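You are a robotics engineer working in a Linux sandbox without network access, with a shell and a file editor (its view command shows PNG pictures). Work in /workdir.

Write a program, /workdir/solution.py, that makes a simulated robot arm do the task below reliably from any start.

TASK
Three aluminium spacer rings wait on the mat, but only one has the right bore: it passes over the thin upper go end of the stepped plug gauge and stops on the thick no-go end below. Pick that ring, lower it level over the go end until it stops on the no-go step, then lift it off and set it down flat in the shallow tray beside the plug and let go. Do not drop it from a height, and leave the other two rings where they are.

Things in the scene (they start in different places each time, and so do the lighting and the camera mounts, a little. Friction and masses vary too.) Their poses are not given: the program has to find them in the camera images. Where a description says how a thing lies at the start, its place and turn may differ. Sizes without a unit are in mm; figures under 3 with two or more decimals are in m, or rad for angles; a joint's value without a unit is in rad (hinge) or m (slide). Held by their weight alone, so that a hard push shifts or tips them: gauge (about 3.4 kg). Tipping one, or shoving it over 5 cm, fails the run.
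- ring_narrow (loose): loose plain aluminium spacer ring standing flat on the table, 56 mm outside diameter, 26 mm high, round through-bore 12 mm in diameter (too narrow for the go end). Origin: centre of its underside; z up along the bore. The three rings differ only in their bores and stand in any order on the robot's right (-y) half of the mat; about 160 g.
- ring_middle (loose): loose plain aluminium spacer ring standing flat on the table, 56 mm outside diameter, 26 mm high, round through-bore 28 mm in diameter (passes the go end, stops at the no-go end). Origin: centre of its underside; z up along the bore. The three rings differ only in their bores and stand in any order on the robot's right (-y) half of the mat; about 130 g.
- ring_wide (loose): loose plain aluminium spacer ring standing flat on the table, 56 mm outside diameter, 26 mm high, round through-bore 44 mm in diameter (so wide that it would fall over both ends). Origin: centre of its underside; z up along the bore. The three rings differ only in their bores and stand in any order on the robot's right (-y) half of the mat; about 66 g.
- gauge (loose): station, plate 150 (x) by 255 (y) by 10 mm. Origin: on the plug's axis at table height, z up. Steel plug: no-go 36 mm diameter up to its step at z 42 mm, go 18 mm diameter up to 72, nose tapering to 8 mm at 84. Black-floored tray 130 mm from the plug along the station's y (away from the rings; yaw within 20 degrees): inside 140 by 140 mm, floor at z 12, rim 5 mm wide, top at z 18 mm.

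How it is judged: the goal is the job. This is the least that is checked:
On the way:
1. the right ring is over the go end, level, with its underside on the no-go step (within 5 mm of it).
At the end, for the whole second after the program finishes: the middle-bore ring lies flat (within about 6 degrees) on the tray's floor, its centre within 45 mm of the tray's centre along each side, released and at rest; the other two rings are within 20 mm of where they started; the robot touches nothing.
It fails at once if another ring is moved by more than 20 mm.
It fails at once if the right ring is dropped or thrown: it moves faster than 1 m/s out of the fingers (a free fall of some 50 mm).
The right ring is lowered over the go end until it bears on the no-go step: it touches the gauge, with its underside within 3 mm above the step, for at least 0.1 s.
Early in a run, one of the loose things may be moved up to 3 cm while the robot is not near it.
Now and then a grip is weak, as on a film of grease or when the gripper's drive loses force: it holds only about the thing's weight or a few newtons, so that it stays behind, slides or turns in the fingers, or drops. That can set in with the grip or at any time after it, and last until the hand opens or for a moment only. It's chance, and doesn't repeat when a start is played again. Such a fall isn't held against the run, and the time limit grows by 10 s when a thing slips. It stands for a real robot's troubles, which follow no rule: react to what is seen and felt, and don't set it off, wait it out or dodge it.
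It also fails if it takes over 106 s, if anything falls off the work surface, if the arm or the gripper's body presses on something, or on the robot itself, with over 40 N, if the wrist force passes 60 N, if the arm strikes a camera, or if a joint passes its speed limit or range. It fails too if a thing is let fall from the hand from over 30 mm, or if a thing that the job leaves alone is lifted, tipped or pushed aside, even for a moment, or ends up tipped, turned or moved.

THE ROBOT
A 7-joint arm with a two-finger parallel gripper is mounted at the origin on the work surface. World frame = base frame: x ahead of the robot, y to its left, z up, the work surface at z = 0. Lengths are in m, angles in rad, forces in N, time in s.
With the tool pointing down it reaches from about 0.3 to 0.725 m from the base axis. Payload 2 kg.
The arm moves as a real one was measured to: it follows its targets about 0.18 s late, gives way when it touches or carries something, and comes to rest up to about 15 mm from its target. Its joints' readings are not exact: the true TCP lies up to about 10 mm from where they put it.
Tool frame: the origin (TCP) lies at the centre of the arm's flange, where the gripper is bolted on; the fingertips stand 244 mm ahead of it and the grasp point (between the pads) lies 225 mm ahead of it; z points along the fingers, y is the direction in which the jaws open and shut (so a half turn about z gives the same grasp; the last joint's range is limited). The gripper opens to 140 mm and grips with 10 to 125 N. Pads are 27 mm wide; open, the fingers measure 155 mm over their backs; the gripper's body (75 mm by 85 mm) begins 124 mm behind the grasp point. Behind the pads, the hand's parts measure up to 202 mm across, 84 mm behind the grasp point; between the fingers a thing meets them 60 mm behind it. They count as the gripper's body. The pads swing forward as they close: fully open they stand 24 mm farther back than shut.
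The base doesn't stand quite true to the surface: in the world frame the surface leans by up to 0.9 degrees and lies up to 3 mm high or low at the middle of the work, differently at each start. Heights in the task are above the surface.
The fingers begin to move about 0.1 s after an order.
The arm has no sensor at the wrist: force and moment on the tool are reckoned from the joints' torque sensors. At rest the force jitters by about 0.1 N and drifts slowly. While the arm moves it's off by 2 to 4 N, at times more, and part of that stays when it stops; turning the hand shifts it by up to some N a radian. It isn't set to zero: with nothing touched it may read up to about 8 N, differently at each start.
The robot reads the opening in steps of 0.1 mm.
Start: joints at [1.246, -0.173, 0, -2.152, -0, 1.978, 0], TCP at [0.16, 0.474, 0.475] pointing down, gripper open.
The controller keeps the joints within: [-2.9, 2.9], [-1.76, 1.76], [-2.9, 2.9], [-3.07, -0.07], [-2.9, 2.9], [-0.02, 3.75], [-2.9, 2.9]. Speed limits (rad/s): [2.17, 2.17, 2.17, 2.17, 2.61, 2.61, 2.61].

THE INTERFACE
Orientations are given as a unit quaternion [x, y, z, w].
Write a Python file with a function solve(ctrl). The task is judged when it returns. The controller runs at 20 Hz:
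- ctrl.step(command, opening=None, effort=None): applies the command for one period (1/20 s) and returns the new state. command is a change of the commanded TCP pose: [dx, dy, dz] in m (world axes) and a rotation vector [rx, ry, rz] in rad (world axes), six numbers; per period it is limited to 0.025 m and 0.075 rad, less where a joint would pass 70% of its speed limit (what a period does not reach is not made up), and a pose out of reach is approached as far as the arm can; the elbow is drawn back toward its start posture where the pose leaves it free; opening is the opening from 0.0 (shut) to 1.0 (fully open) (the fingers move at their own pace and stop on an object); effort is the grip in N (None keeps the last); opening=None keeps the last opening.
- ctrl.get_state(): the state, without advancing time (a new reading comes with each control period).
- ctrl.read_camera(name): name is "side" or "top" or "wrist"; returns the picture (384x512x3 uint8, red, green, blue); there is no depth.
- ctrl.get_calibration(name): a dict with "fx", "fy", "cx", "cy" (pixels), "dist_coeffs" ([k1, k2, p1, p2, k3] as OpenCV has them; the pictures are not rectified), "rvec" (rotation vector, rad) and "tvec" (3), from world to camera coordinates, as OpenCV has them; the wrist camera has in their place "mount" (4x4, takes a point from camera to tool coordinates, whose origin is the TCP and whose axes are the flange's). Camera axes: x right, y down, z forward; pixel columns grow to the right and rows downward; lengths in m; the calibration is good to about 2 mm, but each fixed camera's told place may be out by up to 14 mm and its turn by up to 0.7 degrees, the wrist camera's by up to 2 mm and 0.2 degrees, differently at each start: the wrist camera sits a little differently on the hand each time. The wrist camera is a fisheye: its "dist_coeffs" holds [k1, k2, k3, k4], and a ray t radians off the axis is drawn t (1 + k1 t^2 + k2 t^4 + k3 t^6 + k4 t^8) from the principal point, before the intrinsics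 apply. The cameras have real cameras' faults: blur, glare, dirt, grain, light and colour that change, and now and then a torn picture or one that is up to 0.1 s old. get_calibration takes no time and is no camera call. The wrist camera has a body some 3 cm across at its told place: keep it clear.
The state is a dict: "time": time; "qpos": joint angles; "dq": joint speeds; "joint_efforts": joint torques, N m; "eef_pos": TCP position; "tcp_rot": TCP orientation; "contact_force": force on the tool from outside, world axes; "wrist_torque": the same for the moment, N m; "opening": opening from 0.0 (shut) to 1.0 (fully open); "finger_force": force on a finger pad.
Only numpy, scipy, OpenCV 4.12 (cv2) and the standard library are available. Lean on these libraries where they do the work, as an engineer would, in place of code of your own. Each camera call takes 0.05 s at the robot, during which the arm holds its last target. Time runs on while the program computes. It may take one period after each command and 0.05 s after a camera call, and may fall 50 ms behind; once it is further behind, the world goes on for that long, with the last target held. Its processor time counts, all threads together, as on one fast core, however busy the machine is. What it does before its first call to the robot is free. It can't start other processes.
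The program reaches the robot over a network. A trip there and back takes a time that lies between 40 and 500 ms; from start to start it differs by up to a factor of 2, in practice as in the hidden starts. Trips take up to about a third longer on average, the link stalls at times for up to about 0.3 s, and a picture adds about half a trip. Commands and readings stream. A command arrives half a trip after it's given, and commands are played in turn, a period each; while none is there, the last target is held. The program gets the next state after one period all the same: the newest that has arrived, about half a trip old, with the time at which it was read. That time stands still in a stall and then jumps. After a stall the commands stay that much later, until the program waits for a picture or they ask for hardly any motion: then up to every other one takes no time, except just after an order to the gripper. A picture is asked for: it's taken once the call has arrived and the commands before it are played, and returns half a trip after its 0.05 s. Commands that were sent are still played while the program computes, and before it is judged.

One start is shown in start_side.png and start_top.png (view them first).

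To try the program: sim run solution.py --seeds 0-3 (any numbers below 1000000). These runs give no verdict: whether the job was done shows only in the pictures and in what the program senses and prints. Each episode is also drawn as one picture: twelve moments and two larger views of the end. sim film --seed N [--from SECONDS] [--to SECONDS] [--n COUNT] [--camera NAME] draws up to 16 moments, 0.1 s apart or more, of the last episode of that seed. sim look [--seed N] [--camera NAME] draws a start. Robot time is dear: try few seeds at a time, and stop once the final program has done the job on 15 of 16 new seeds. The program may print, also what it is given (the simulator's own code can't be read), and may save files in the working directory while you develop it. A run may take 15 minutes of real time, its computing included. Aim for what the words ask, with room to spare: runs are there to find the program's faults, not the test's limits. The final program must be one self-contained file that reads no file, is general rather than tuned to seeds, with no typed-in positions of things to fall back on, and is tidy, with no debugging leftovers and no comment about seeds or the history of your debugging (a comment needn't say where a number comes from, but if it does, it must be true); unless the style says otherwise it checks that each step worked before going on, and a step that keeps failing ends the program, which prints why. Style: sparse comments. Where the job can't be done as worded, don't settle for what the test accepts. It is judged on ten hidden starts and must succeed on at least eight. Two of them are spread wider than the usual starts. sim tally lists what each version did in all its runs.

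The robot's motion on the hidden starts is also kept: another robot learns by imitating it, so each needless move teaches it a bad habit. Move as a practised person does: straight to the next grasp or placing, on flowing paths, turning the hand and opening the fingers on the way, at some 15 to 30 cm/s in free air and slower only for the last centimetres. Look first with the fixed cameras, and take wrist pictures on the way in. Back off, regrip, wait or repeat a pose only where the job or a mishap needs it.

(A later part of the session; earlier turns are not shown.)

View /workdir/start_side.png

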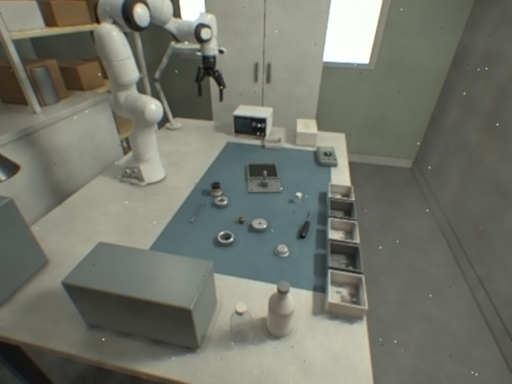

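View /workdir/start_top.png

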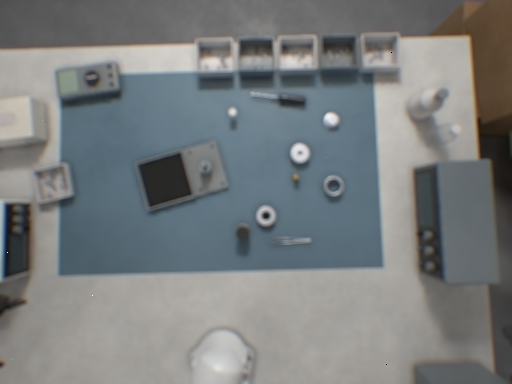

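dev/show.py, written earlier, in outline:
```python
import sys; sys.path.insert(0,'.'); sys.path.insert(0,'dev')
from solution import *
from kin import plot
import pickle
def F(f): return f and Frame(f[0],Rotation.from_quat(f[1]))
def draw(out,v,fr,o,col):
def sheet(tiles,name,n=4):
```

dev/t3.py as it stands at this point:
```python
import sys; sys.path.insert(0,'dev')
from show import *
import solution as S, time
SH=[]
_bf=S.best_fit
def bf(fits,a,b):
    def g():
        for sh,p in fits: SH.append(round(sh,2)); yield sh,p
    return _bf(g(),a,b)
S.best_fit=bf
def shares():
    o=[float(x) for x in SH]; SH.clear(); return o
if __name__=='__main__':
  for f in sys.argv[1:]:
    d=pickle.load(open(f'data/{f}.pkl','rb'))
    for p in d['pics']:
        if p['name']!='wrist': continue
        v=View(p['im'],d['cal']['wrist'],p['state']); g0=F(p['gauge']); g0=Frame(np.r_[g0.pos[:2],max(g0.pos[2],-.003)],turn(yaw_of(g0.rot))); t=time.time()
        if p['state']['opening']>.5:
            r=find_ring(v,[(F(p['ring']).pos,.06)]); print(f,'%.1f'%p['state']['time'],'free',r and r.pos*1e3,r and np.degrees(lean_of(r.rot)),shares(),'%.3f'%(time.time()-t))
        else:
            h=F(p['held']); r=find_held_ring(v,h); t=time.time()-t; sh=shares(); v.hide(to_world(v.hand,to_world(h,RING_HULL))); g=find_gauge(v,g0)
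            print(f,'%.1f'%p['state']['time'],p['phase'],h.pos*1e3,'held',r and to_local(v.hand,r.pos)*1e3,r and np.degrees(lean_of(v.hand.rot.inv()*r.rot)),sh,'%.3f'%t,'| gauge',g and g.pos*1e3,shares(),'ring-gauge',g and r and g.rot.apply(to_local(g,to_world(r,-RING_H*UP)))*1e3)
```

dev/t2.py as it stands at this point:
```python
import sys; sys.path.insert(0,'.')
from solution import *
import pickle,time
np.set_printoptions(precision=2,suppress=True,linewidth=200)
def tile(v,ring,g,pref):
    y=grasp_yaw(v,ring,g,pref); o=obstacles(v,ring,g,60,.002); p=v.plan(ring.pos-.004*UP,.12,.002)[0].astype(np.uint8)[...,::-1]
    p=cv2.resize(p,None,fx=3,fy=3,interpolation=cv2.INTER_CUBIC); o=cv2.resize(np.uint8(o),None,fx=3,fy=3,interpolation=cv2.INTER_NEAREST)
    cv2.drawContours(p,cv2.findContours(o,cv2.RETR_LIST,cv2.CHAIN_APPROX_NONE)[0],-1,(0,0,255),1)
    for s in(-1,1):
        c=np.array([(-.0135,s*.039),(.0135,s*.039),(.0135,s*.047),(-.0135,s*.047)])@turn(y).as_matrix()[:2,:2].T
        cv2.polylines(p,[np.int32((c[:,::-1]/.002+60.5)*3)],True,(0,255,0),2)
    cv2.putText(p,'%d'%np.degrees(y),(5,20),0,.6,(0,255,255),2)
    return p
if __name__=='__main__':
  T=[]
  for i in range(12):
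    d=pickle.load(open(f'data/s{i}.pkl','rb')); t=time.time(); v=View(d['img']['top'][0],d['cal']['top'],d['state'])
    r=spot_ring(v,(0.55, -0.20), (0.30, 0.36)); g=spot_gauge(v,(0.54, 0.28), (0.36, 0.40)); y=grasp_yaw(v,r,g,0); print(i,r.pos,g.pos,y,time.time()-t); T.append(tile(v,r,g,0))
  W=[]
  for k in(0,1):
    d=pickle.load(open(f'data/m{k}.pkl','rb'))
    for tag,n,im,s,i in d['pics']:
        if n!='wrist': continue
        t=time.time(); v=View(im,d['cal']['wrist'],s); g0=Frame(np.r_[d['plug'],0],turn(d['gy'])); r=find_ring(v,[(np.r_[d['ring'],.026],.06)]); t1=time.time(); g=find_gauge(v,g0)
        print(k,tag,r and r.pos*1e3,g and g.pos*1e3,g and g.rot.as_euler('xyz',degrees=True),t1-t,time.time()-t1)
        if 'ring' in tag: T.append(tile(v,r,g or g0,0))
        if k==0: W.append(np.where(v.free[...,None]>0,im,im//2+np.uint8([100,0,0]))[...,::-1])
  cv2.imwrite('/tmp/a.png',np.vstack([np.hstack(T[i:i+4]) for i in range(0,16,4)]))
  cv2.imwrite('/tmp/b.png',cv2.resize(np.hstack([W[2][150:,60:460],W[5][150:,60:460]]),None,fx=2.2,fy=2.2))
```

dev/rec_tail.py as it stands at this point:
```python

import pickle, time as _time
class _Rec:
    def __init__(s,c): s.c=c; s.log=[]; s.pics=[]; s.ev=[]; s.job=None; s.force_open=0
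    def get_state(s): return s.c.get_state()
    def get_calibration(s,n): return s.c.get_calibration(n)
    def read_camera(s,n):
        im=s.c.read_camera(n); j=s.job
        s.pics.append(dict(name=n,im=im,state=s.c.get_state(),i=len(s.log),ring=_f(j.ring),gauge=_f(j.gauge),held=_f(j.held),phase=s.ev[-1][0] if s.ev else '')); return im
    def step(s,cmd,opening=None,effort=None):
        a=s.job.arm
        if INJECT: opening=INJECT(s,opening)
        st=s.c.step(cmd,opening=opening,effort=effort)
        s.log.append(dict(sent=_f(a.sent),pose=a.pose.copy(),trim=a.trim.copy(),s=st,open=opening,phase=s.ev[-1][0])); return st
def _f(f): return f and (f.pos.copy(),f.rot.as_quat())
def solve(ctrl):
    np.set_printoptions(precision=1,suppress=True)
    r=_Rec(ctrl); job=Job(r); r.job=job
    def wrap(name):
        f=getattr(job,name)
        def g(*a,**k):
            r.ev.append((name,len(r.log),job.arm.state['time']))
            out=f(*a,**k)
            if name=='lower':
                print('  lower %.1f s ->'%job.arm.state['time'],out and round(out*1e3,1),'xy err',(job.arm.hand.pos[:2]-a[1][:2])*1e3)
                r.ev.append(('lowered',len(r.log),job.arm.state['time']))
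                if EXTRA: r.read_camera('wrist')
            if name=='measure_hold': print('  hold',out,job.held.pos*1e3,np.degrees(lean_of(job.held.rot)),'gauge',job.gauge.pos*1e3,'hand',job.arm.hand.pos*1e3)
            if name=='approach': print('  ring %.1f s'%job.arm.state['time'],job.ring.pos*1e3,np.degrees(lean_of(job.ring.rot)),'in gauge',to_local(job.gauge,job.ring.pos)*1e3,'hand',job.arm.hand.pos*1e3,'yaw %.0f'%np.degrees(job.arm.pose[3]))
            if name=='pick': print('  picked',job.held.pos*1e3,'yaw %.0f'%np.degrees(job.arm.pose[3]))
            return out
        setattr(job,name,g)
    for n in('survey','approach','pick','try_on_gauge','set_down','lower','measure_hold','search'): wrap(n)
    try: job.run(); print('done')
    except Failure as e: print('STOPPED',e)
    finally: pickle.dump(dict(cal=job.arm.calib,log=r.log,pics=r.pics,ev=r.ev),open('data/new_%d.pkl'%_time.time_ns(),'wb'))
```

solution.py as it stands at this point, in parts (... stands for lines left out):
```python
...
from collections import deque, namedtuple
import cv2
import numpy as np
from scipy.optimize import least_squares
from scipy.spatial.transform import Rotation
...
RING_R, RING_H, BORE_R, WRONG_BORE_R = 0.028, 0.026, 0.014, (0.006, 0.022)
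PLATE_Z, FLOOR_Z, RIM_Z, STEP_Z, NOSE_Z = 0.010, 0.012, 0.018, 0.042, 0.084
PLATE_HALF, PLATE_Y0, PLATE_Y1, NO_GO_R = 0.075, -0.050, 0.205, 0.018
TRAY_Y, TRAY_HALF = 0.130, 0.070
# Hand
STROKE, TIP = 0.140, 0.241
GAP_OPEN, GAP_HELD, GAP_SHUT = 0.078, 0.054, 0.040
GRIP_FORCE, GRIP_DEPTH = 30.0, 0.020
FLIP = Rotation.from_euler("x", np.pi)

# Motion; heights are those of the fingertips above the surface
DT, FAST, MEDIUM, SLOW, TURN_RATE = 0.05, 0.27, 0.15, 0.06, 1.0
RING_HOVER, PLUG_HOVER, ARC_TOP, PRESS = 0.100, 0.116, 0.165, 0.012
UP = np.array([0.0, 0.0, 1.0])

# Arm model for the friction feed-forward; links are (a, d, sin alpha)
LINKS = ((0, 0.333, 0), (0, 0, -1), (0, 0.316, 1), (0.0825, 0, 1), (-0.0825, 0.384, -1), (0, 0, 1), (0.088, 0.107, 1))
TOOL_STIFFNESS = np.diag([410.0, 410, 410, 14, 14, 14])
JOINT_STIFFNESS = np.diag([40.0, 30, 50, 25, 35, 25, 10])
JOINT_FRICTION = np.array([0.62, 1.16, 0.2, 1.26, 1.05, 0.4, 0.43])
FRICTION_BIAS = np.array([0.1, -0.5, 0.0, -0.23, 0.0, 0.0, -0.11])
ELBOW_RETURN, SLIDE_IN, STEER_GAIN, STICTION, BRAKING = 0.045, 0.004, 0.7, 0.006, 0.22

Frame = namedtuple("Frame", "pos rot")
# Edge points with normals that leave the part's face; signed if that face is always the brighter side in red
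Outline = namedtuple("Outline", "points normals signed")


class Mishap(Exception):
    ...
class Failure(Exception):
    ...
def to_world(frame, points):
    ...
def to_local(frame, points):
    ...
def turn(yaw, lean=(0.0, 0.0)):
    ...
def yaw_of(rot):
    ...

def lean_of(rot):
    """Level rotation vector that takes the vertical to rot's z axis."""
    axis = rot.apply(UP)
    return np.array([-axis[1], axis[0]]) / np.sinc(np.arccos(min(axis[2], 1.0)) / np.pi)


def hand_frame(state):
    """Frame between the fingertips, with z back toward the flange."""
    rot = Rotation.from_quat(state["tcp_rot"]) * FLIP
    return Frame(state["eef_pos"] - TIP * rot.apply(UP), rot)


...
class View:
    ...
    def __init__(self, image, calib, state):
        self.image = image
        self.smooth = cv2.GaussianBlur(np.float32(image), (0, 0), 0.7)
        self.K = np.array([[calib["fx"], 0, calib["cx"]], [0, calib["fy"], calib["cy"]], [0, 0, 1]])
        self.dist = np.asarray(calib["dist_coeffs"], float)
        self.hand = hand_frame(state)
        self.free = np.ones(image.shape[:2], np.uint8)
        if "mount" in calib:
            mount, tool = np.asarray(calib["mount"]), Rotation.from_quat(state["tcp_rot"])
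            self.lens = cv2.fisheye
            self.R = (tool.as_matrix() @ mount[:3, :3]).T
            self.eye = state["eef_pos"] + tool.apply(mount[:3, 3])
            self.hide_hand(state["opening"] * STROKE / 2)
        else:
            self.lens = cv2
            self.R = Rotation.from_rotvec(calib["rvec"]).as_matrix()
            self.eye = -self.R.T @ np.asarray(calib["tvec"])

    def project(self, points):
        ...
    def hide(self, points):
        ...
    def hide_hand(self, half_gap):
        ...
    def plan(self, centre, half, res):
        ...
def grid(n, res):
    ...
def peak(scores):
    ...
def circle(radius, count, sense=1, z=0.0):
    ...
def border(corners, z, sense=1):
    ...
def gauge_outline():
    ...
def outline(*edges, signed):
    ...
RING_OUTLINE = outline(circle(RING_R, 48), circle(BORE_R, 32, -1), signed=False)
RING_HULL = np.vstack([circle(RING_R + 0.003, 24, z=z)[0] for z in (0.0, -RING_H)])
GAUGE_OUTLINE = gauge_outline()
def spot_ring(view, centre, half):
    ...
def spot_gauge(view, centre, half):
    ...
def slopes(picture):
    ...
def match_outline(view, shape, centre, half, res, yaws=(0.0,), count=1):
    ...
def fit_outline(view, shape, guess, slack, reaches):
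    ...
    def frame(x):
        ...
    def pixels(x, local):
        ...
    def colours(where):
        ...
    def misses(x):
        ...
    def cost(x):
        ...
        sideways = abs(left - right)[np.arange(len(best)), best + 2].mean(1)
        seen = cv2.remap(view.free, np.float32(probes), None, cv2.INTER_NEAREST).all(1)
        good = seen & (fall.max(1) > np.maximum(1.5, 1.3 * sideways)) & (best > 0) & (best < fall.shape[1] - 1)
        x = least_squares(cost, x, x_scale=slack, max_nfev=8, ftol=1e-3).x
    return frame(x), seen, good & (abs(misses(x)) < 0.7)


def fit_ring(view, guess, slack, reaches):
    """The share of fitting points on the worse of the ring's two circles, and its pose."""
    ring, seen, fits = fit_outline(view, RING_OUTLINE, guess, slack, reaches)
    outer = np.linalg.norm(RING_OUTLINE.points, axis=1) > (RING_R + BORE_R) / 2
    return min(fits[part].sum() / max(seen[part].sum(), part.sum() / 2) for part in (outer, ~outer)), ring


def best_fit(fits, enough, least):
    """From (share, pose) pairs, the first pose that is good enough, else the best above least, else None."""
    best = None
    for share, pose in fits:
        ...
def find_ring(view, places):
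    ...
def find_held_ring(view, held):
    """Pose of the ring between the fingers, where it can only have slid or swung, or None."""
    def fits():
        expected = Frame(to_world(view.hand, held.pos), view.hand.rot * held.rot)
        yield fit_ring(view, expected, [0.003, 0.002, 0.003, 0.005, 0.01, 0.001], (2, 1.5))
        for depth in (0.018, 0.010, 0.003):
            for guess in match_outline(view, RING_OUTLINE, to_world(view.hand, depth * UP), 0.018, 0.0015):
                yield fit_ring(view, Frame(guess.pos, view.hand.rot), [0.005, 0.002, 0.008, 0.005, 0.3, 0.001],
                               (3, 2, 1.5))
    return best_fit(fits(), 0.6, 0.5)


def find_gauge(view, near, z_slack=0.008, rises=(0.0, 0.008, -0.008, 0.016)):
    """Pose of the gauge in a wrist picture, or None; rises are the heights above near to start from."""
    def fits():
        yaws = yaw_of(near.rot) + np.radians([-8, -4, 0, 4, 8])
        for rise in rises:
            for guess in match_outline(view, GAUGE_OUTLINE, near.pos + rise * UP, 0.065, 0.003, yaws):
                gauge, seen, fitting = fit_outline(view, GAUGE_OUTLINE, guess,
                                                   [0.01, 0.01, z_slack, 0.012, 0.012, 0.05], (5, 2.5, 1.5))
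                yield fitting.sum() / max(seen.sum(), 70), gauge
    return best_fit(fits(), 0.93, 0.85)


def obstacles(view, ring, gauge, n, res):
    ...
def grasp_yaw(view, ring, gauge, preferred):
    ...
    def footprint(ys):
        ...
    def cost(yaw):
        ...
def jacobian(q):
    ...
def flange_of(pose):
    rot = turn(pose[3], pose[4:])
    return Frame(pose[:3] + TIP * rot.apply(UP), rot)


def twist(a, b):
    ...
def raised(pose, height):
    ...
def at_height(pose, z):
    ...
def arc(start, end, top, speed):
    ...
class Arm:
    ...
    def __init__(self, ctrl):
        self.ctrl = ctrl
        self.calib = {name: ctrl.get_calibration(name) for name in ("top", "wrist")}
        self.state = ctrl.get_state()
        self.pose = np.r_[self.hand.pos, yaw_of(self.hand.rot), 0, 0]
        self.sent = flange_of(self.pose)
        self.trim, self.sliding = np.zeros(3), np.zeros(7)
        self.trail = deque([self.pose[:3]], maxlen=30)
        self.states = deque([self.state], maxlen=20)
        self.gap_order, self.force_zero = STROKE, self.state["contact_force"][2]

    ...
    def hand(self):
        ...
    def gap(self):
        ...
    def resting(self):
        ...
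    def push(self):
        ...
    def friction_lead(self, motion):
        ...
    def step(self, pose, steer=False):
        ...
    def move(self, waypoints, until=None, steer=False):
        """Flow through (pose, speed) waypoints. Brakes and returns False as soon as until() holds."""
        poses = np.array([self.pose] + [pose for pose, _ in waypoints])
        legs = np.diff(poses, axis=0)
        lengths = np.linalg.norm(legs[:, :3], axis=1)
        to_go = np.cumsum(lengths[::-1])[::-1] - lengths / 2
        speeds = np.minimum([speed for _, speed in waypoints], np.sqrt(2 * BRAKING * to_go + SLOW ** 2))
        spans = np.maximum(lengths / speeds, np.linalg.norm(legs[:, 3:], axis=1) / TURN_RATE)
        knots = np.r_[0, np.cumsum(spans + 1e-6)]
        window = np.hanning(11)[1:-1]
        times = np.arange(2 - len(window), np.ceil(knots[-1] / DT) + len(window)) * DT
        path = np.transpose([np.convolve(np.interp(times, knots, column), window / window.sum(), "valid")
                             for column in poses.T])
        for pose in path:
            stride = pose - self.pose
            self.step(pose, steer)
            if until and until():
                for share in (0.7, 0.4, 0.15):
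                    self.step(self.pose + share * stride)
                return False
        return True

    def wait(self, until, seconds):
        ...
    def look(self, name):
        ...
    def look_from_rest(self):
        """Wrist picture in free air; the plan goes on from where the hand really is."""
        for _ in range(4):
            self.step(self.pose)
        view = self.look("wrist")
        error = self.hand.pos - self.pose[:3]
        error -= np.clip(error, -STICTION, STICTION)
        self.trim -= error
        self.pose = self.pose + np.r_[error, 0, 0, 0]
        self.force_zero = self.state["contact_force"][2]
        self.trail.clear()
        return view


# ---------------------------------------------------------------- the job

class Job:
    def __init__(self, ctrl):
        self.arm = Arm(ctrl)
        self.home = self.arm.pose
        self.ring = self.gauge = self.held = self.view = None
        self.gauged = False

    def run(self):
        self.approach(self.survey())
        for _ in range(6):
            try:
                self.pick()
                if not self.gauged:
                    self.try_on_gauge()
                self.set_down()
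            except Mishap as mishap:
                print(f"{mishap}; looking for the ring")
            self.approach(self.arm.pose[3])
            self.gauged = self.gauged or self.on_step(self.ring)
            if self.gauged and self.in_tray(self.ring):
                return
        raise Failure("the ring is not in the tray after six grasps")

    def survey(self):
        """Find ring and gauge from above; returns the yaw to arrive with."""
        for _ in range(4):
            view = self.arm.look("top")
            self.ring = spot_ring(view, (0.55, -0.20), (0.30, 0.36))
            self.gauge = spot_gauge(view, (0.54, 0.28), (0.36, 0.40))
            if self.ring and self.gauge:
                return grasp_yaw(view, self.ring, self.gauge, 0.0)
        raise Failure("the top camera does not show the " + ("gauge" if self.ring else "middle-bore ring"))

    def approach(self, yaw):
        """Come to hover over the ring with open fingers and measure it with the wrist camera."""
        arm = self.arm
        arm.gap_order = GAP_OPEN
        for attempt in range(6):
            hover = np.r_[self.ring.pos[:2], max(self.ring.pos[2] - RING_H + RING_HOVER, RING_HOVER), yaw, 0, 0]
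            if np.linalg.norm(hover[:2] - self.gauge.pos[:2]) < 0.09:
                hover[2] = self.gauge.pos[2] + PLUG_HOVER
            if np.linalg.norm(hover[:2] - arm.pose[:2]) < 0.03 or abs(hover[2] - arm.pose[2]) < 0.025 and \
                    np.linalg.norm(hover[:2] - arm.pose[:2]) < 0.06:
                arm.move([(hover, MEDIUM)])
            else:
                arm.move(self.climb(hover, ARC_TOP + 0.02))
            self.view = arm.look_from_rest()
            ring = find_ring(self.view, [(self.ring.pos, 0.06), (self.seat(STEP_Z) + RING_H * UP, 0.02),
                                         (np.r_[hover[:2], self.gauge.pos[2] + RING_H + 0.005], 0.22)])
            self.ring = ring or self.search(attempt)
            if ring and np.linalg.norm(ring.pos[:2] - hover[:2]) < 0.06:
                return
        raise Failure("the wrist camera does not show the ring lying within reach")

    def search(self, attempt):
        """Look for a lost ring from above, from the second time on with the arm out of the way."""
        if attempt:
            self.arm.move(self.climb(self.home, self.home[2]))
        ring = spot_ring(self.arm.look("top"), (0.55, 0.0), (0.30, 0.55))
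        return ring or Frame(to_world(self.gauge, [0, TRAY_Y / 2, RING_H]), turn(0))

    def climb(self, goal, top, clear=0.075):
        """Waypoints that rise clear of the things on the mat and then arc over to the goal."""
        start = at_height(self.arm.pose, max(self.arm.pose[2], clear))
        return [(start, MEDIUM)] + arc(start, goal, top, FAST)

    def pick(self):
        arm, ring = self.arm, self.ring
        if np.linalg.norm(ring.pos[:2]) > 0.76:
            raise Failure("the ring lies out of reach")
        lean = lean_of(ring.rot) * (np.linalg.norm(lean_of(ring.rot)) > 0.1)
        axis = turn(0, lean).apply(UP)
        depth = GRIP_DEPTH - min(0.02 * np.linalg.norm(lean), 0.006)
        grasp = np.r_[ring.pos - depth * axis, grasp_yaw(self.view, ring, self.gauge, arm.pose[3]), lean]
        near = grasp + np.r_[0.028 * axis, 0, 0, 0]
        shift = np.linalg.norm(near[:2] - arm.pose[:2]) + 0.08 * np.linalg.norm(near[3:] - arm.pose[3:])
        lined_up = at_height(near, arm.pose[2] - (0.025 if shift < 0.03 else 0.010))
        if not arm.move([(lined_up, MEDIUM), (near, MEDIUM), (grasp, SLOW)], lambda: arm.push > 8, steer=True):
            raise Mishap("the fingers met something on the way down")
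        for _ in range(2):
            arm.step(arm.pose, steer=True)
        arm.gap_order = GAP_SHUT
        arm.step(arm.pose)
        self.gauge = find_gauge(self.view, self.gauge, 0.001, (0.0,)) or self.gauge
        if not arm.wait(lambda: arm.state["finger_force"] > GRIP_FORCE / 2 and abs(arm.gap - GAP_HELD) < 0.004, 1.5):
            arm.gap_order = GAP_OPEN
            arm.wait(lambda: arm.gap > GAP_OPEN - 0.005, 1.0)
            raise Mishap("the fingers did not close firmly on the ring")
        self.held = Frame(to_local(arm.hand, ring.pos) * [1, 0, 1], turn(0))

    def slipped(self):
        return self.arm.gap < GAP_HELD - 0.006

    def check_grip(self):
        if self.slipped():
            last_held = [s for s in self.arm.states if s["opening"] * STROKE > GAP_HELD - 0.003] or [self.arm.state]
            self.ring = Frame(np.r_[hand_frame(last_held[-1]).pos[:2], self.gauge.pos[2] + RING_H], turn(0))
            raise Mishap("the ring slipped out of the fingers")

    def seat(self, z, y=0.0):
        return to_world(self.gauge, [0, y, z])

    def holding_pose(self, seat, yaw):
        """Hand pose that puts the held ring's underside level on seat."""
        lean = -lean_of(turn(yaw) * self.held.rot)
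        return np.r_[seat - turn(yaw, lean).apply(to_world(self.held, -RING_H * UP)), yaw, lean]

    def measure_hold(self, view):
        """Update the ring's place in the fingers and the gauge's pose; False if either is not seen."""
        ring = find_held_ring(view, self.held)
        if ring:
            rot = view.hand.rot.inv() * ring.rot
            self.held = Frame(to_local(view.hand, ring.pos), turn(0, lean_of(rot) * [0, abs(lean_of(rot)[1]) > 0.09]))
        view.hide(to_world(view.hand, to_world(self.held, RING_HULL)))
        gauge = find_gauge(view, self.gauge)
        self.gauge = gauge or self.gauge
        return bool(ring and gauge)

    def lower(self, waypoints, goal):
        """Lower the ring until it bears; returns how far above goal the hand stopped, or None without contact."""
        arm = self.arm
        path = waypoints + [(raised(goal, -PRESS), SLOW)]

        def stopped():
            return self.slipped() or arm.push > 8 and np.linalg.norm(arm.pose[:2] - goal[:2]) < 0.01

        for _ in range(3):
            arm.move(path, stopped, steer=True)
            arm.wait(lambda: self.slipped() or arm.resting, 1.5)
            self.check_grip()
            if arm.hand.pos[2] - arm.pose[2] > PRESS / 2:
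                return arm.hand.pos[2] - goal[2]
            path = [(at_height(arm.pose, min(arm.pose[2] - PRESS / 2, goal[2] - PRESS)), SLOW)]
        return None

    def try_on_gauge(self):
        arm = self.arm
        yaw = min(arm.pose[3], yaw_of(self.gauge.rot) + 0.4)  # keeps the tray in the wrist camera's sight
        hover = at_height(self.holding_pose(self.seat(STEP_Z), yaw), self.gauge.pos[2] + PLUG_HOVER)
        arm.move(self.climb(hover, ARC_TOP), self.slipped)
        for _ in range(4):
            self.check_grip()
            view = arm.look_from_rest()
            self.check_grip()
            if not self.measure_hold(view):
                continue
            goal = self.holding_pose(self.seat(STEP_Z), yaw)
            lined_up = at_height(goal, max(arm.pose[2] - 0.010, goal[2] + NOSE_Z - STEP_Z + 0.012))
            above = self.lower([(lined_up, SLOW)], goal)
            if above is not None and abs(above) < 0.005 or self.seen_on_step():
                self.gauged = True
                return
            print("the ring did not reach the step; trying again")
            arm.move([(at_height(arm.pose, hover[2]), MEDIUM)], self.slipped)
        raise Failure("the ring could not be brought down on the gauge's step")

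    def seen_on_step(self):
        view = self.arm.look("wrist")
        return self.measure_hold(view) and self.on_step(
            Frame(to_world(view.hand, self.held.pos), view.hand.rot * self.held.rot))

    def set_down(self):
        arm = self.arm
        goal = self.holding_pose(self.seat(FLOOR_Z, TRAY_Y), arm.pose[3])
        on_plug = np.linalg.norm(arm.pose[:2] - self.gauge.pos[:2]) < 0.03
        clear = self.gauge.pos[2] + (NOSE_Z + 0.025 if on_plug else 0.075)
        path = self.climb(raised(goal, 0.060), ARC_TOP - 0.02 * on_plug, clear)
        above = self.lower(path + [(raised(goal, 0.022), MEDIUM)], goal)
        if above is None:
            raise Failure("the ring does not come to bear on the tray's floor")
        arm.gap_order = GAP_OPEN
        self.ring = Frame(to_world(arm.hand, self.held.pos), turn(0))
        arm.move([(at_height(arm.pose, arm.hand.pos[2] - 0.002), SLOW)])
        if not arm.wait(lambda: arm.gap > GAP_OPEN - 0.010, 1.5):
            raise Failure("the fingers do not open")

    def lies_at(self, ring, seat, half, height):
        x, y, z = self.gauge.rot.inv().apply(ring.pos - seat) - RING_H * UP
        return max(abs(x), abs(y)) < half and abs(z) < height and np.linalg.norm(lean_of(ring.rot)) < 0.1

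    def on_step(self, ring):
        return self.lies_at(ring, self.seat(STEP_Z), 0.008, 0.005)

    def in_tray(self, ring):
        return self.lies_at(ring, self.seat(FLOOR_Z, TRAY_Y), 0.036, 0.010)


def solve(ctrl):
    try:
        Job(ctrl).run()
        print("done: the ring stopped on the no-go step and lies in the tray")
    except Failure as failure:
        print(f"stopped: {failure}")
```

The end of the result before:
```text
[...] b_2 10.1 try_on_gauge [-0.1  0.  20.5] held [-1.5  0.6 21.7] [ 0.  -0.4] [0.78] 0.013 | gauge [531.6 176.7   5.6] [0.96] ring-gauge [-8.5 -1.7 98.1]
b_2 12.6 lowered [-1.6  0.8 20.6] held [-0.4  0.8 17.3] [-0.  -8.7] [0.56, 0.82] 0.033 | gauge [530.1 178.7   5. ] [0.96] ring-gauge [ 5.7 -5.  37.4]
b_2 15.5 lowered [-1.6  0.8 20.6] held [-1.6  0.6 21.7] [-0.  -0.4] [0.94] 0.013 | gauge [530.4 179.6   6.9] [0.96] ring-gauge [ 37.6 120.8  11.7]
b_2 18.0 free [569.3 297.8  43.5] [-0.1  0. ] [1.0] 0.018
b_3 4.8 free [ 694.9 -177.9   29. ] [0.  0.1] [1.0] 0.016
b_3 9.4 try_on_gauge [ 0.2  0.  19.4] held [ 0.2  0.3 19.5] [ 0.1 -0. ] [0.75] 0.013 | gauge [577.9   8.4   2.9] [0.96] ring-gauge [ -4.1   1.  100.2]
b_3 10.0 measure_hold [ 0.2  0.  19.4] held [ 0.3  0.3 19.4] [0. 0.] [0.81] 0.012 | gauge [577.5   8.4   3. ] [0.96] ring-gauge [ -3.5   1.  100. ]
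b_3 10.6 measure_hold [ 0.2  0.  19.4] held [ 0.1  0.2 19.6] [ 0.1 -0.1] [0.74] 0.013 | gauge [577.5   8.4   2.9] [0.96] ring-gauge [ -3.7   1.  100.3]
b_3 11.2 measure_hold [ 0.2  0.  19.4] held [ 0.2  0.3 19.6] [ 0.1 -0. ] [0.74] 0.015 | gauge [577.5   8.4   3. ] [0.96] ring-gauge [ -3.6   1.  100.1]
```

```bash
cd /workdir; python3 - <<'E'
import sys; sys.path.insert(0,'dev')
from show import *
np.set_printoptions(precision=2)
def go(tag,im,cal,st,g0,h=None):
    v=View(im,cal,st)
    if h: v.hide(to_world(v.hand,to_world(h,RING_HULL)))
    g=find_gauge(v,g0)
    if not g: return
    for k in range(3): g,seen,fits=fit_outline(v,GAUGE_OUTLINE,g,[.02,.02,.02,.2,.2,.05],(1.5,1.5))
    print(tag,'hand',v.hand.pos*1e3,np.degrees(lean_of(v.hand.rot)),'gauge',g.pos*1e3,'lean',np.degrees(lean_of(g.rot)),'q',st['qpos'].round(2),'dq',np.abs(st['dq']).max().round(2))
for k in(0,1):
    d=pickle.load(open(f'data/m{k}.pkl','rb'))
    for tag,n,im,s,i in d['pics']:
        if n=='wrist' and 'ring' not in tag: go(f'm{k} {tag}',im,d['cal']['wrist'],s,Frame(np.r_[d['plug'],0.003],turn(d['gy'])))
for f in('a_0','b_0','a_4','b_4','b_2'):
    d=pickle.load(open(f'data/{f}.pkl','rb'))
    for p in d['pics'][2:]:
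        g=F(p['gauge']); go(f+' %.1f'%p['state']['time'],p['im'],d['cal']['wrist'],p['state'],Frame(np.r_[g.pos[:2],.003],turn(yaw_of(g.rot))),F(p['held']) if p['state']['opening']<.5 else None)
E
```

```text
m0 over gauge hand [610.02  30.15 182.46] [-0.39 -0.52] gauge [609.32  16.37   5.15] lean [ 0.06 -0.87] q [ 0.38  0.2  -0.35 -1.85  0.07  2.04 -0.28] dq 0.09
m0 plug a hand [608.3  -46.14 123.99] [ 0.83 -0.54] gauge [607.62  14.47   4.04] lean [-0.01 -0.35] q [-0.18  0.24  0.11 -1.93 -0.01  2.18  1.11] dq 0.02
m0 plug b hand [608.99  32.87 123.87] [ 0.8 -0.4] gauge [608.6   14.61   6.24] lean [ 0.02 -0.42] q [-0.04  0.24  0.1  -1.93 -0.01  2.18  1.25] dq 0.02
m0 plug c hand [609.09  34.52 124.32] [ 0.36 -0.47] gauge [609.72  16.48   6.24] lean [-0.13 -0.99] q [-0.07  0.24  0.13 -1.93 -0.03  2.18  0.2 ] dq 0.01
m1 over gauge hand [521.33  68.56 184.1 ] [-1.07 -0.17] gauge [542.36  60.42   2.73] lean [-0.12 -0.15] q [ 0.48 -0.06 -0.33 -2.15 -0.04  2.1  -0.11] dq 0.07
m1 plug a hand [523.12 -13.17 123.54] [-0.69 -0.55] gauge [540.38  62.34   0.31] lean [-0.51 -0.08] q [-0.06 -0.    0.04 -2.26 -0.02  2.26  1.17] dq 0.0
m1 plug b hand [523.76  67.74 123.51] [-0.54 -0.63] gauge [541.45  62.38   2.63] lean [-0.7  -0.42] q [ 0.05  0.01  0.09 -2.24 -0.02  2.26  1.33] dq 0.0
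m1 plug c hand [523.78  70.17 123.84] [-0.55 -0.66] gauge [541.69  63.1    2.28] lean [-0.56 -0.36] q [ 0.07  0.01  0.07 -2.24 -0.02  2.26  0.27] dq 0.01
a_0 8.8 hand [ 459.15 -357.13   99.82] [-0.17  0.35] gauge [612.17  38.64 -17.62] lean [ 1.46 -0.08] q [-0.53  0.2  -0.13 -2.05  0.03  2.25 -0.67] dq 0.03
a_0 13.7 hand [602.51  27.25 106.83] [0.24 0.63] gauge [611.65  14.06   7.27] lean [-0.38 -0.78] q [-0.14  0.26  0.19 -1.95 -0.06  2.19  0.08] dq 0.04
a_0 15.3 hand [622.83  28.75  98.75] [-0.35 -0.76] gauge [610.21  17.61   6.08] lean [-0.24 -0.82] q [-0.07  0.31  0.12 -1.91 -0.06  2.22  0.09] dq 0.03
a_0 15.6 hand [623.03  28.73  98.73] [-0.4 -0.8] gauge [609.31  17.8    5.79] lean [-0.2  -0.94] q [-0.06  0.31  0.12 -1.91 -0.06  2.23  0.09] dq 0.0
a_0 16.9 hand [617.2   29.76 112.96] [-0.31  0.26] gauge [609.44  17.27   6.84] lean [-0.2  -0.67] q [-0.05  0.29  0.11 -1.89 -0.04  2.17  0.09] dq 0.02
a_0 19.2 hand [610.    16.48  56.79] [-0.1   0.08] gauge [609.03  19.4    5.65] lean [-0.05 -0.76] q [-0.03  0.34  0.06 -1.97 -0.03  2.31  0.05] dq 0.01
a_0 19.5 hand [610.01  16.48  56.78] [-0.11  0.08] gauge [609.02  19.33   5.85] lean [-0.07 -0.74] q [-0.02  0.34  0.06 -1.97 -0.03  2.31  0.05] dq 0.0
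a_0 21.0 hand [606.03  14.85 111.91] [-0.34  0.21] gauge [608.97  17.19   6.1 ] lean [-0.21 -0.83] q [-0.02  0.26  0.05 -1.94 -0.02  2.19  0.05] dq 0.01
a_0 23.0 hand [623.48  35.32  98.58] [-0.22 -1.16] gauge [609.9   17.97   6.16] lean [-0.28 -0.89] q [ 0.03  0.3   0.03 -1.91 -0.02  2.24  0.07] dq 0.02
a_0 23.3 hand [623.75  35.33  98.57] [-0.22 -1.21] gauge [609.02  18.     5.95] lean [-0.15 -0.87] q [ 0.03  0.3   0.03 -1.91 -0.02  2.24  0.07] dq 0.0
a_0 24.8 hand [616.09  35.74 104.23] [-0.28  0.31] gauge [609.54  17.54   6.5 ] lean [-0.23 -1.05] q [ 0.03  0.3   0.03 -1.9  -0.02  2.19  0.07] dq 0.0
a_0 27.2 hand [609.62  16.4   56.63] [-0.23 -0.05] gauge [608.92  19.44   5.55] lean [-0.05 -0.84] q [ 0.02  0.34  0.01 -1.97 -0.01  2.31  0.04] dq 0.01
a_0 27.5 hand [609.62  16.35  56.64] [-0.22 -0.09] gauge [608.88  19.44   5.61] lean [-0.06 -0.88] q [ 0.02  0.34  0.01 -1.98 -0.01  2.32  0.04] dq 0.0
b_0 10.2 hand [600.96  15.45 108.01] [-0.11  0.38] gauge [609.64  15.1    6.3 ] lean [-0.15 -0.75] q [-0.1   0.25  0.13 -1.96 -0.04  2.2   0.92] dq 0.01
b_0 12.3 hand [609.01  14.    51.87] [0.07 0.29] gauge [608.68  17.78   6.09] lean [-0.14 -0.73] q [-0.05  0.35  0.08 -1.97 -0.04  2.32  0.92] dq 0.02
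b_0 15.1 hand [652.93 133.68  23.51] [-0.12  0.29] gauge [609.34  18.74   9.5 ] lean [-0.25 -0.73] q [ 0.14  0.55  0.07 -1.73 -0.05  2.27  1.1 ] dq 0.0
b_0 17.3 hand [654.36 135.08 125.77] [-0.06 -0.05] gauge [609.84  15.46   9.25] lean [-0.6  -0.74] q [ 0.16  0.42  0.05 -1.66 -0.03  2.08  1.1 ] dq 0.01
a_4 8.4 hand [526.26  73.1  114.28] [0.15 0.31] gauge [543.    63.46   4.02] lean [-0.75 -0.82] q [ 0.16  0.05 -0.02 -2.22  0.01  2.26  0.05] dq 0.01
a_4 13.7 hand [551.6   63.8   51.82] [ 0.04 -0.33] gauge [541.14  65.45   1.38] lean [-0.43 -0.18] q [ 0.13  0.2  -0.02 -2.19  0.01  2.4   0.03] dq 0.01
a_4 21.9 hand [588.08 185.25  20.03] [-0.16 -0.15] gauge [541.17  66.09   4.88] lean [-0.51 -0.26] q [ 0.28  0.42  0.03 -1.96 -0.02  2.38  0.24] dq 0.0
b_4 8.9 hand [523.81  70.95 110.6 ] [0.1  0.25] gauge [541.67  63.42   3.33] lean [-0.84 -0.74] q [ 0.14  0.04 -0.01 -2.23  0.    2.27  0.04] dq 0.01
b_4 11.6 hand [543.12  64.1   49.32] [0.04 0.12] gauge [540.74  65.57   2.27] lean [-0.48 -0.11] q [ 0.13  0.19 -0.01 -2.22  0.    2.41  0.03] dq 0.0
b_4 14.9 hand [580.95 185.88  19.15] [-0.21  0.13] gauge [541.28  66.16   4.61] lean [-0.46 -0.27] q [ 0.26  0.41  0.05 -1.98 -0.04  2.38  0.25] dq 0.0
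b_4 17.4 hand [581.8  185.7  119.61] [-0.07 -0.16] gauge [542.12  63.17   4.24] lean [-0.52 -0.24] q [ 0.26  0.25  0.05 -1.92 -0.02  2.18  0.24] dq 0.0
b_2 10.1 hand [524.07 173.96 107.96] [-0.33  0.22] gauge [531.64 176.7    5.6 ] lean [ 0.  -0.8] q [ 0.2   0.11  0.13 -2.15 -0.02  2.26  0.77] dq 0.01
b_2 12.6 hand [532.25 174.58  50.81] [-0.28  0.13] gauge [530.09 178.76   4.9 ] lean [ 0.27 -0.72] q [ 0.25  0.22  0.07 -2.16 -0.03  2.38  0.77] dq 0.0
b_2 15.5 hand [569.07 299.3   22.9 ] [-0.18  0.16] gauge [530.37 179.67   6.87] lean [-0.39 -1.48] q [ 0.42  0.49  0.07 -1.84 -0.05  2.32  0.95] dq 0.0
b_2 18.0 hand [570.37 301.86 121.6 ] [-0.08 -0.09] gauge [531.5  176.91   6.71] lean [-0.55 -1.58] q [ 0.44  0.35  0.06 -1.77 -0.03  2.12  0.94] dq 0.0
```

```bash
cd /workdir; python3 - <<'E'
s=open('solution.py').read()
def rep(a,b):
    global s
    assert s.count(a)==1,(s.count(a),a); s=s.replace(a,b)
rep("ELBOW_RETURN, SLIDE_IN, STEER_GAIN, STICTION, BRAKING = 0.045, 0.004, 0.7, 0.006, 0.22\n","""ELBOW_RETURN, SLIDE_IN, STEER_GAIN, STICTION = 0.045, 0.004, 0.7, 0.006
SKEW = 0.03  # sideways travel of the hand per unit of height that the joint readings do not show
""")
rep("DT, FAST, MEDIUM, SLOW, TURN_RATE = 0.05, 0.27, 0.15, 0.06, 1.0","DT, FAST, MEDIUM, SLOW, TOUCH = 0.05, 0.27, 0.15, 0.07, 0.045\nTURN_RATE, BRAKING, REACH = 1.0, 0.22, (0.28, 0.76)")
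rep('''def hand_frame(state):''','''def skew(pos):
    return SKEW * (pos[2] - RING_HOVER) * np.cross(UP, pos) / np.hypot(*pos[:2])


def hand_frame(state):''')
rep("    return Frame(state[\"eef_pos\"] - TIP * rot.apply(UP), rot)","    tip = state[\"eef_pos\"] - TIP * rot.apply(UP)\n    return Frame(tip + skew(tip), rot)")
rep("self.eye = state[\"eef_pos\"] + tool.apply(mount[:3, 3])","self.eye = to_world(self.hand, TIP * UP) + tool.apply(mount[:3, 3])")
rep("return Frame(pose[:3] + TIP * rot.apply(UP), rot)","return Frame(pose[:3] - skew(pose[:3]) + TIP * rot.apply(UP), rot)")
rep('for name in ("top", "wrist")}','for name in ("top", "side", "wrist")}')
rep("        for _ in range(4):\n            self.step(self.pose)\n        view","        for _ in range(3):\n            self.step(self.pose)\n        view")
rep("np.sqrt(2 * BRAKING * to_go + SLOW ** 2)","np.sqrt(2 * BRAKING * to_go + 0.06 ** 2)")
rep('''def fit_ring(view, guess, slack, reaches):
    """The share of fitting points on the worse of the ring's two circles, and its pose."""
    ring, seen, fits = fit_outline(view, RING_OUTLINE, guess, slack, reaches)
    outer = np.linalg.norm(RING_OUTLINE.points, axis=1) > (RING_R + BORE_R) / 2
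    return min(fits[part].sum() / max(seen[part].sum(), part.sum() / 2) for part in (outer, ~outer)), ring
''','''def fit_ring(view, guess, slack, reaches, pool=min):
    """The share of fitting points, pooled over the ring's two circles, and its pose."""
    ring, seen, fits = fit_outline(view, RING_OUTLINE, guess, slack, reaches)
    outer = np.linalg.norm(RING_OUTLINE.points, axis=1) > (RING_R + BORE_R) / 2
    return pool([fits[part].sum() / max(seen[part].sum(), part.sum() / 2) for part in (outer, ~outer)]), ring
''')
a=s.index("    def fits():\n        expected"); b=s.index("def find_gauge")
s=s[:a]+'''    def fits():
        expected = Frame(to_world(view.hand, held.pos), view.hand.rot * held.rot)
        yield fit_ring(view, expected, [0.003, 0.002, 0.003, 0.005, 0.01, 0.001], (2, 1.5), np.mean)
        guesses = [Frame(guess.pos, view.hand.rot) for depth in (0.018, 0.008, 0.030)
                   for guess in match_outline(view, RING_OUTLINE, to_world(view.hand, depth * UP), 0.018, 0.0015)]
        for swing in (0.01, 0.3):
            for guess in guesses:
                yield fit_ring(view, guess, [0.005, 0.002, 0.008, 0.005, swing, 0.001], (3, 2, 1.5), np.mean)
    return best_fit(fits(), 0.68, 0.58)


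'''+s[b:]
a=s.index("class Job:"); b=s.index("def solve(ctrl)")
s=s[:a]+'''class Job:
    def __init__(self, ctrl):
        self.arm = Arm(ctrl)
        self.home = self.arm.pose
        self.ring = self.gauge = self.held = self.view = None
        self.gauged = False

    def run(self):
        self.approach(self.survey())
        for _ in range(8):
            try:
                self.pick()
                if not self.gauged:
                    self.try_on_gauge()
                self.set_down()
            except Mishap as mishap:
                print(f"{mishap}; taking it anew")
            self.approach(self.arm.pose[3])
            self.gauged = self.gauged or self.on_step(self.ring)
            if self.gauged and self.in_tray(self.ring):
                return
            if self.arm.state["time"] > TIME_LIMIT - 10:
                break
        raise Failure("the ring has not reached the " + ("tray" if self.gauged else "step") + " in repeated tries")

    def survey(self):
        """Find ring and gauge with the fixed cameras; returns the yaw to arrive with."""
        for name in ("top", "top", "side", "top", "side"):
            view = self.arm.look(name)
            self.ring = self.ring or spot_ring(view, *RING_SIDE)
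            self.gauge = self.gauge or spot_gauge(view, *GAUGE_SIDE)
            if self.ring and self.gauge:
                return grasp_yaw(view, self.ring, self.gauge, 0.0)
        raise Failure("the fixed cameras do not show the " + ("gauge" if self.ring else "middle-bore ring"))

    def approach(self, yaw):
        """Come to hover over the ring with open fingers and measure it with the wrist camera."""
        arm = self.arm
        arm.gap_order = GAP_OPEN
        spot, extra = self.ring.pos[:2], 0.0
        for attempt in range(6):
            spot = spot * np.clip(np.linalg.norm(spot), *REACH) / np.linalg.norm(spot)
            by_plug = np.linalg.norm(spot - self.gauge.pos[:2]) < 0.1
            hover = np.r_[spot, self.gauge.pos[2] + (PLUG_HOVER if by_plug else RING_HOVER) + extra, yaw, 0, 0]
            arm.move(self.climb(hover, hover[2] + min(0.6 * np.linalg.norm(spot - arm.pose[:2]), 0.085)))
            self.view = arm.look_from_rest()
            self.gauge = find_gauge(self.view, self.gauge, 0.002, (0.0,)) or self.gauge
            ring = find_ring(self.view, [(self.ring.pos, 0.06), (self.seat(STEP_Z) + RING_H * UP, 0.02),
                                         (np.r_[spot, self.gauge.pos[2] + RING_H + 0.005], 0.22)])
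            if ring:
                self.ring = ring
                if np.linalg.norm(ring.pos[:2] - spot) < 0.06 and not extra:
                    return
                spot, extra = ring.pos[:2], 0.0
            else:
                spot, extra = self.search(attempt)
        raise Failure("the wrist camera does not show the ring lying flat within reach")

    def search(self, attempt):
        """Where to look next for a lost ring, and from how much higher."""
        if attempt == 2:
            self.arm.move(self.climb(self.home, self.home[2]))
        ring = spot_ring(self.arm.look("top"), *WHOLE_MAT)
        if ring:
            self.ring = ring
            return ring.pos[:2], 0.0
        aside = turn(self.arm.pose[3] + 2.1 * attempt).apply([0.08, 0, 0])
        return (self.ring.pos + aside)[:2], 0.04

    def climb(self, goal, top, clear=0.075):
        """Waypoints that rise clear of the things on the mat and then arc over to the goal."""
        start = at_height(self.arm.pose, max(self.arm.pose[2], self.gauge.pos[2] + clear))
        return [(start, MEDIUM)] + arc(start, goal, top, FAST)

    def pick(self):
        arm, ring = self.arm, self.ring
        lean = lean_of(ring.rot) * (np.linalg.norm(lean_of(ring.rot)) > 0.1)
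        axis = turn(0, lean).apply(UP)
        depth = GRIP_DEPTH - min(0.02 * np.linalg.norm(lean), 0.006)
        grasp = np.r_[ring.pos - depth * axis, grasp_yaw(self.view, ring, self.gauge, arm.pose[3]), lean]
        near = grasp + np.r_[0.028 * axis, 0, 0, 0]
        shift = np.linalg.norm(near[:2] - arm.pose[:2]) + 0.08 * np.linalg.norm(near[3:] - arm.pose[3:])
        lined_up = at_height(near, arm.pose[2] - (0.020 if shift < 0.03 else 0.005))
        if not arm.move([(lined_up, MEDIUM), (near, MEDIUM), (grasp, SLOW)], lambda: arm.push > 8, steer=True):
            raise Mishap("the fingers met something on the way down to the ring")
        for _ in range(2):
            arm.step(arm.pose, steer=True)
        arm.gap_order = GAP_SHUT
        if not arm.wait(lambda: arm.state["finger_force"] > GRIP_FORCE / 2 and abs(arm.gap - GAP_HELD) < 0.004, 1.3):
            self.let_go(arm.pose)
            raise Mishap("the fingers did not close firmly on the ring")
        self.held = Frame(to_local(arm.hand, ring.pos) * [1, 0, 1], turn(0))

    def let_go(self, pose):
        """Open the fingers while easing to pose."""
        self.arm.gap_order = GAP_OPEN
        self.arm.move([(pose, SLOW)])
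        if not self.arm.wait(lambda: self.arm.gap > GAP_OPEN - 0.010, 2.0):
            raise Failure("the fingers do not open")

    def release(self):
        self.ring = Frame(to_world(self.arm.hand, self.held.pos), turn(0))
        self.let_go(at_height(self.arm.pose, self.arm.hand.pos[2] - 0.001))

    def slipped(self):
        return self.arm.gap < GAP_HELD - 0.006

    def check_grip(self):
        if self.slipped():
            holding = [s for s in self.arm.states if s["opening"] * STROKE > GAP_HELD - 0.003] or [self.arm.state]
            self.ring = Frame(np.r_[hand_frame(holding[-1]).pos[:2], self.gauge.pos[2] + RING_H], turn(0))
            raise Mishap("the ring slipped out of the fingers")

    def seat(self, z, y=0.0):
        return to_world(self.gauge, [0, y, z])

    def holding_pose(self, seat, yaw):
        """Hand pose that puts the held ring's underside level on seat."""
        lean = -lean_of(turn(yaw) * self.held.rot)
        return np.r_[seat - turn(yaw, lean).apply(to_world(self.held, -RING_H * UP)), yaw, lean]

    def measure_hold(self, view):
        """Update the ring's place in the fingers and the gauge's pose; returns which of them were seen."""
        ring = find_held_ring(view, self.held)
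        if ring:
            swing = lean_of(view.hand.rot.inv() * ring.rot)[1]
            self.held = Frame(to_local(view.hand, ring.pos), turn(0, (0, swing * (abs(swing) > 0.09))))
        view.hide(to_world(view.hand, to_world(self.held, RING_HULL)))
        gauge = find_gauge(view, self.gauge)
        self.gauge = gauge or self.gauge
        return bool(ring), bool(gauge)

    def lower(self, waypoints, goal):
        """Press the ring lightly down on goal; returns how far above it the hand stalled, or None if it did not."""
        arm = self.arm

        def stopped():
            return self.slipped() or arm.push > 8 and np.linalg.norm(arm.pose[:2] - goal[:2]) < 0.01

        arm.move(waypoints + [(raised(goal, -PRESS), TOUCH)], stopped, steer=True)
        arm.wait(lambda: self.slipped() or arm.resting, 1.5)
        self.check_grip()
        return arm.hand.pos[2] - goal[2] if arm.hand.pos[2] - arm.pose[2] > PRESS / 2 else None

    def try_on_gauge(self):
        """Lower the ring over the go end. If that fails twice, it goes to the tray to be taken anew."""
        arm = self.arm
        yaw = min(arm.pose[3], yaw_of(self.gauge.rot) + 0.4)  # keeps the tray in the wrist camera's sight
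        hover = at_height(self.holding_pose(self.seat(STEP_Z), yaw), self.gauge.pos[2] + PLUG_HOVER)
        path = self.climb(hover, ARC_TOP)
        for _ in range(2):
            arm.move(path, self.slipped)
            self.sight_plug()
            goal = self.holding_pose(self.seat(STEP_Z), yaw)
            lined_up = at_height(goal, max(arm.pose[2] - 0.012, goal[2] + NOSE_Z - STEP_Z + 0.012))
            above = self.lower([(lined_up, SLOW), (raised(goal, 0.008), SLOW)], goal)
            self.gauged = above is not None and abs(above) < 0.005 or self.seen_on_step()
            if self.gauged:
                if self.held.pos[2] > RING_H:
                    self.release()
                    raise Mishap("the ring has slid up in the fingers")
                return
            print("the ring did not come to rest on the step")
            path = [(at_height(arm.pose, hover[2]), MEDIUM)]

    def sight_plug(self):
        for attempt in range(4):
            self.check_grip()
            view = self.arm.look_from_rest()
            self.check_grip()
            ring_seen, gauge_seen = self.measure_hold(view)
            if gauge_seen and (ring_seen or attempt):
                return
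            if not gauge_seen and attempt:
                self.arm.move([(self.arm.pose + [0, 0, 0.01, -0.3, 0, 0], MEDIUM)], self.slipped)
        raise Failure("the wrist camera does not show the gauge")

    def seen_on_step(self):
        view = self.arm.look("wrist")
        self.check_grip()
        return all(self.measure_hold(view)) and self.on_step(
            Frame(to_world(view.hand, self.held.pos), view.hand.rot * self.held.rot))

    def set_down(self):
        arm = self.arm
        goal = self.holding_pose(self.seat(FLOOR_Z, TRAY_Y), arm.pose[3])
        on_plug = np.linalg.norm(arm.pose[:2] - self.gauge.pos[:2]) < 0.05
        path = self.climb(raised(goal, 0.060), *((ARC_TOP - 0.02, NOSE_Z + 0.025) if on_plug else (ARC_TOP + 0.02,)))
        path += [(raised(goal, 0.025), MEDIUM), (raised(goal, 0.008), SLOW)]
        for _ in range(3):
            if self.lower(path, goal) is not None:
                return self.release()
            path, goal = [], at_height(arm.pose, min(arm.pose[2] + PRESS / 2, goal[2]))
        raise Failure("the ring does not come to bear on the tray's floor")

    def lies_at(self, ring, seat, half, height):
        x, y, z = self.gauge.rot.inv().apply(ring.pos - seat) - RING_H * UP
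        return max(abs(x), abs(y)) < half and abs(z) < height and np.linalg.norm(lean_of(ring.rot)) < 0.1

    def on_step(self, ring):
        return self.lies_at(ring, self.seat(STEP_Z), 0.008, 0.005)

    def in_tray(self, ring):
        return self.lies_at(ring, self.seat(FLOOR_Z, TRAY_Y), 0.036, 0.010)


'''+s[b:]
rep("# Hand\n","""# Regions that the fixed cameras search, as centre and half size
RING_SIDE, GAUGE_SIDE, WHOLE_MAT = ((0.55, -0.20), (0.30, 0.36)), ((0.54, 0.28), (0.36, 0.40)), ((0.55, 0), (0.30, 0.55))
TIME_LIMIT = 106.0

# Hand
""")
open('solution.py','w').write(s)
E
sed -i "s/'lower','measure_hold'/'lower','measure_hold','release'/" dev/rec_tail.py
python3 - <<'E'
import sys; sys.path.insert(0,'/workdir/dev'); import os; os.chdir('/workdir')
from t3 import *
for i in range(12):
    d=pickle.load(open(f'data/s{i}.pkl','rb')); o=[]
    for n in('top','side'):
        v=View(d['img'][n][0],d['cal'][n],d['state']); o.append((spot_ring(v,*RING_SIDE),spot_gauge(v,*GAUGE_SIDE),spot_ring(v,*WHOLE_MAT)))
    print(i,[b and (b.pos-a.pos)[:2]*1e3 for a,b in zip(*o)],(o[0][2].pos-o[0][0].pos)*1e3)
for f in 'a_0 a_4 b_0 b_4 b_2 b_3'.split():
    d=pickle.load(open(f'data/{f}.pkl','rb'))
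    for p in d['pics'][1:5]:
        v=View(p['im'],d['cal']['wrist'],p['state'])
        if p['state']['opening']<.5: v.hide(to_world(v.hand,to_world(F(p['held']),RING_HULL)))
        else: v.hide(to_world(find_ring(v,[(F(p['ring']).pos,.06)]),RING_HULL*1.2)); shares()
        t=time.time(); r=find_ring(v,[(np.r_[v.hand.pos[:2],.026],.06),(to_world(F(p['gauge']),[0,0,.068]),.02),(np.r_[v.hand.pos[:2],.031],.22)]); print(f,r and r.pos,max(shares()),'%.2f'%(time.time()-t))
E
```

```text
0 [array([ 16., -34.]), array([ 16., -36.]), array([ 16., -34.])] [0. 0. 0.]
1 [None, array([ 6.4, -2.3]), None] [0. 0. 0.]
2 [array([0., 4.]), array([-1.4, 10.4]), array([0., 4.])] [0. 0. 0.]
3 [array([ 6., -4.]), array([ 12., -16.]), array([ 6., -4.])] [0. 0. 0.]
4 [array([-2., -4.]), array([45.4,  1.8]), array([-2., -4.])] [0. 0. 0.]
5 [None, array([-9.3, 27.1]), None] [0. 0. 0.]
6 [array([ 8., 16.]), array([ 8., 20.]), array([ 8., 16.])] [0. 0. 0.]
7 [array([-8.,  8.]), array([-5.3, 22.8]), array([-8.,  8.])] [0. 0. 0.]
8 [array([ 0., -8.]), array([  0., -12.]), array([ 0., -8.])] [0. 0. 0.]
9 [array([-24.,  -8.]), array([-24.,  -8.]), array([-24.,  -8.])] [0. 0. 0.]
10 [array([-8., 28.]), array([-1.4, 42.4]), array([-8., 28.])] [0. 0. 0.]
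11 [array([14.,  4.]), array([54.6,  2.3]), array([14.,  4.])] [0. 0. 0.]
a_0 [ 0.5 -0.2  0. ] 0.62 0.42
a_0 [ 0.5 -0.2  0. ] 0.61 0.44
a_0 None 0.58 0.41
a_0 None 0.52 0.43
a_4 None 0.44 0.41
a_4 None 0.44 0.50
a_4 None 0.38 0.42
a_4 None 0.48 0.34
b_0 None 0.59 0.35
b_0 [ 0.5 -0.2  0. ] 0.71 0.42
b_0 None 0.59 0.36
b_0 None 0.38 0.37
b_4 None 0.42 0.41
b_4 None 0.41 0.47
b_4 None 0.38 0.51
b_4 None 0.47 0.36
b_2 None 0.56 0.51
b_2 None 0.33 0.44
b_2 None 0.38 0.41
b_2 None 0.42 0.40
b_3 None 0.31 0.40
b_3 None 0.28 0.40
b_3 None 0.34 0.48
b_3 None 0.41 0.52
```

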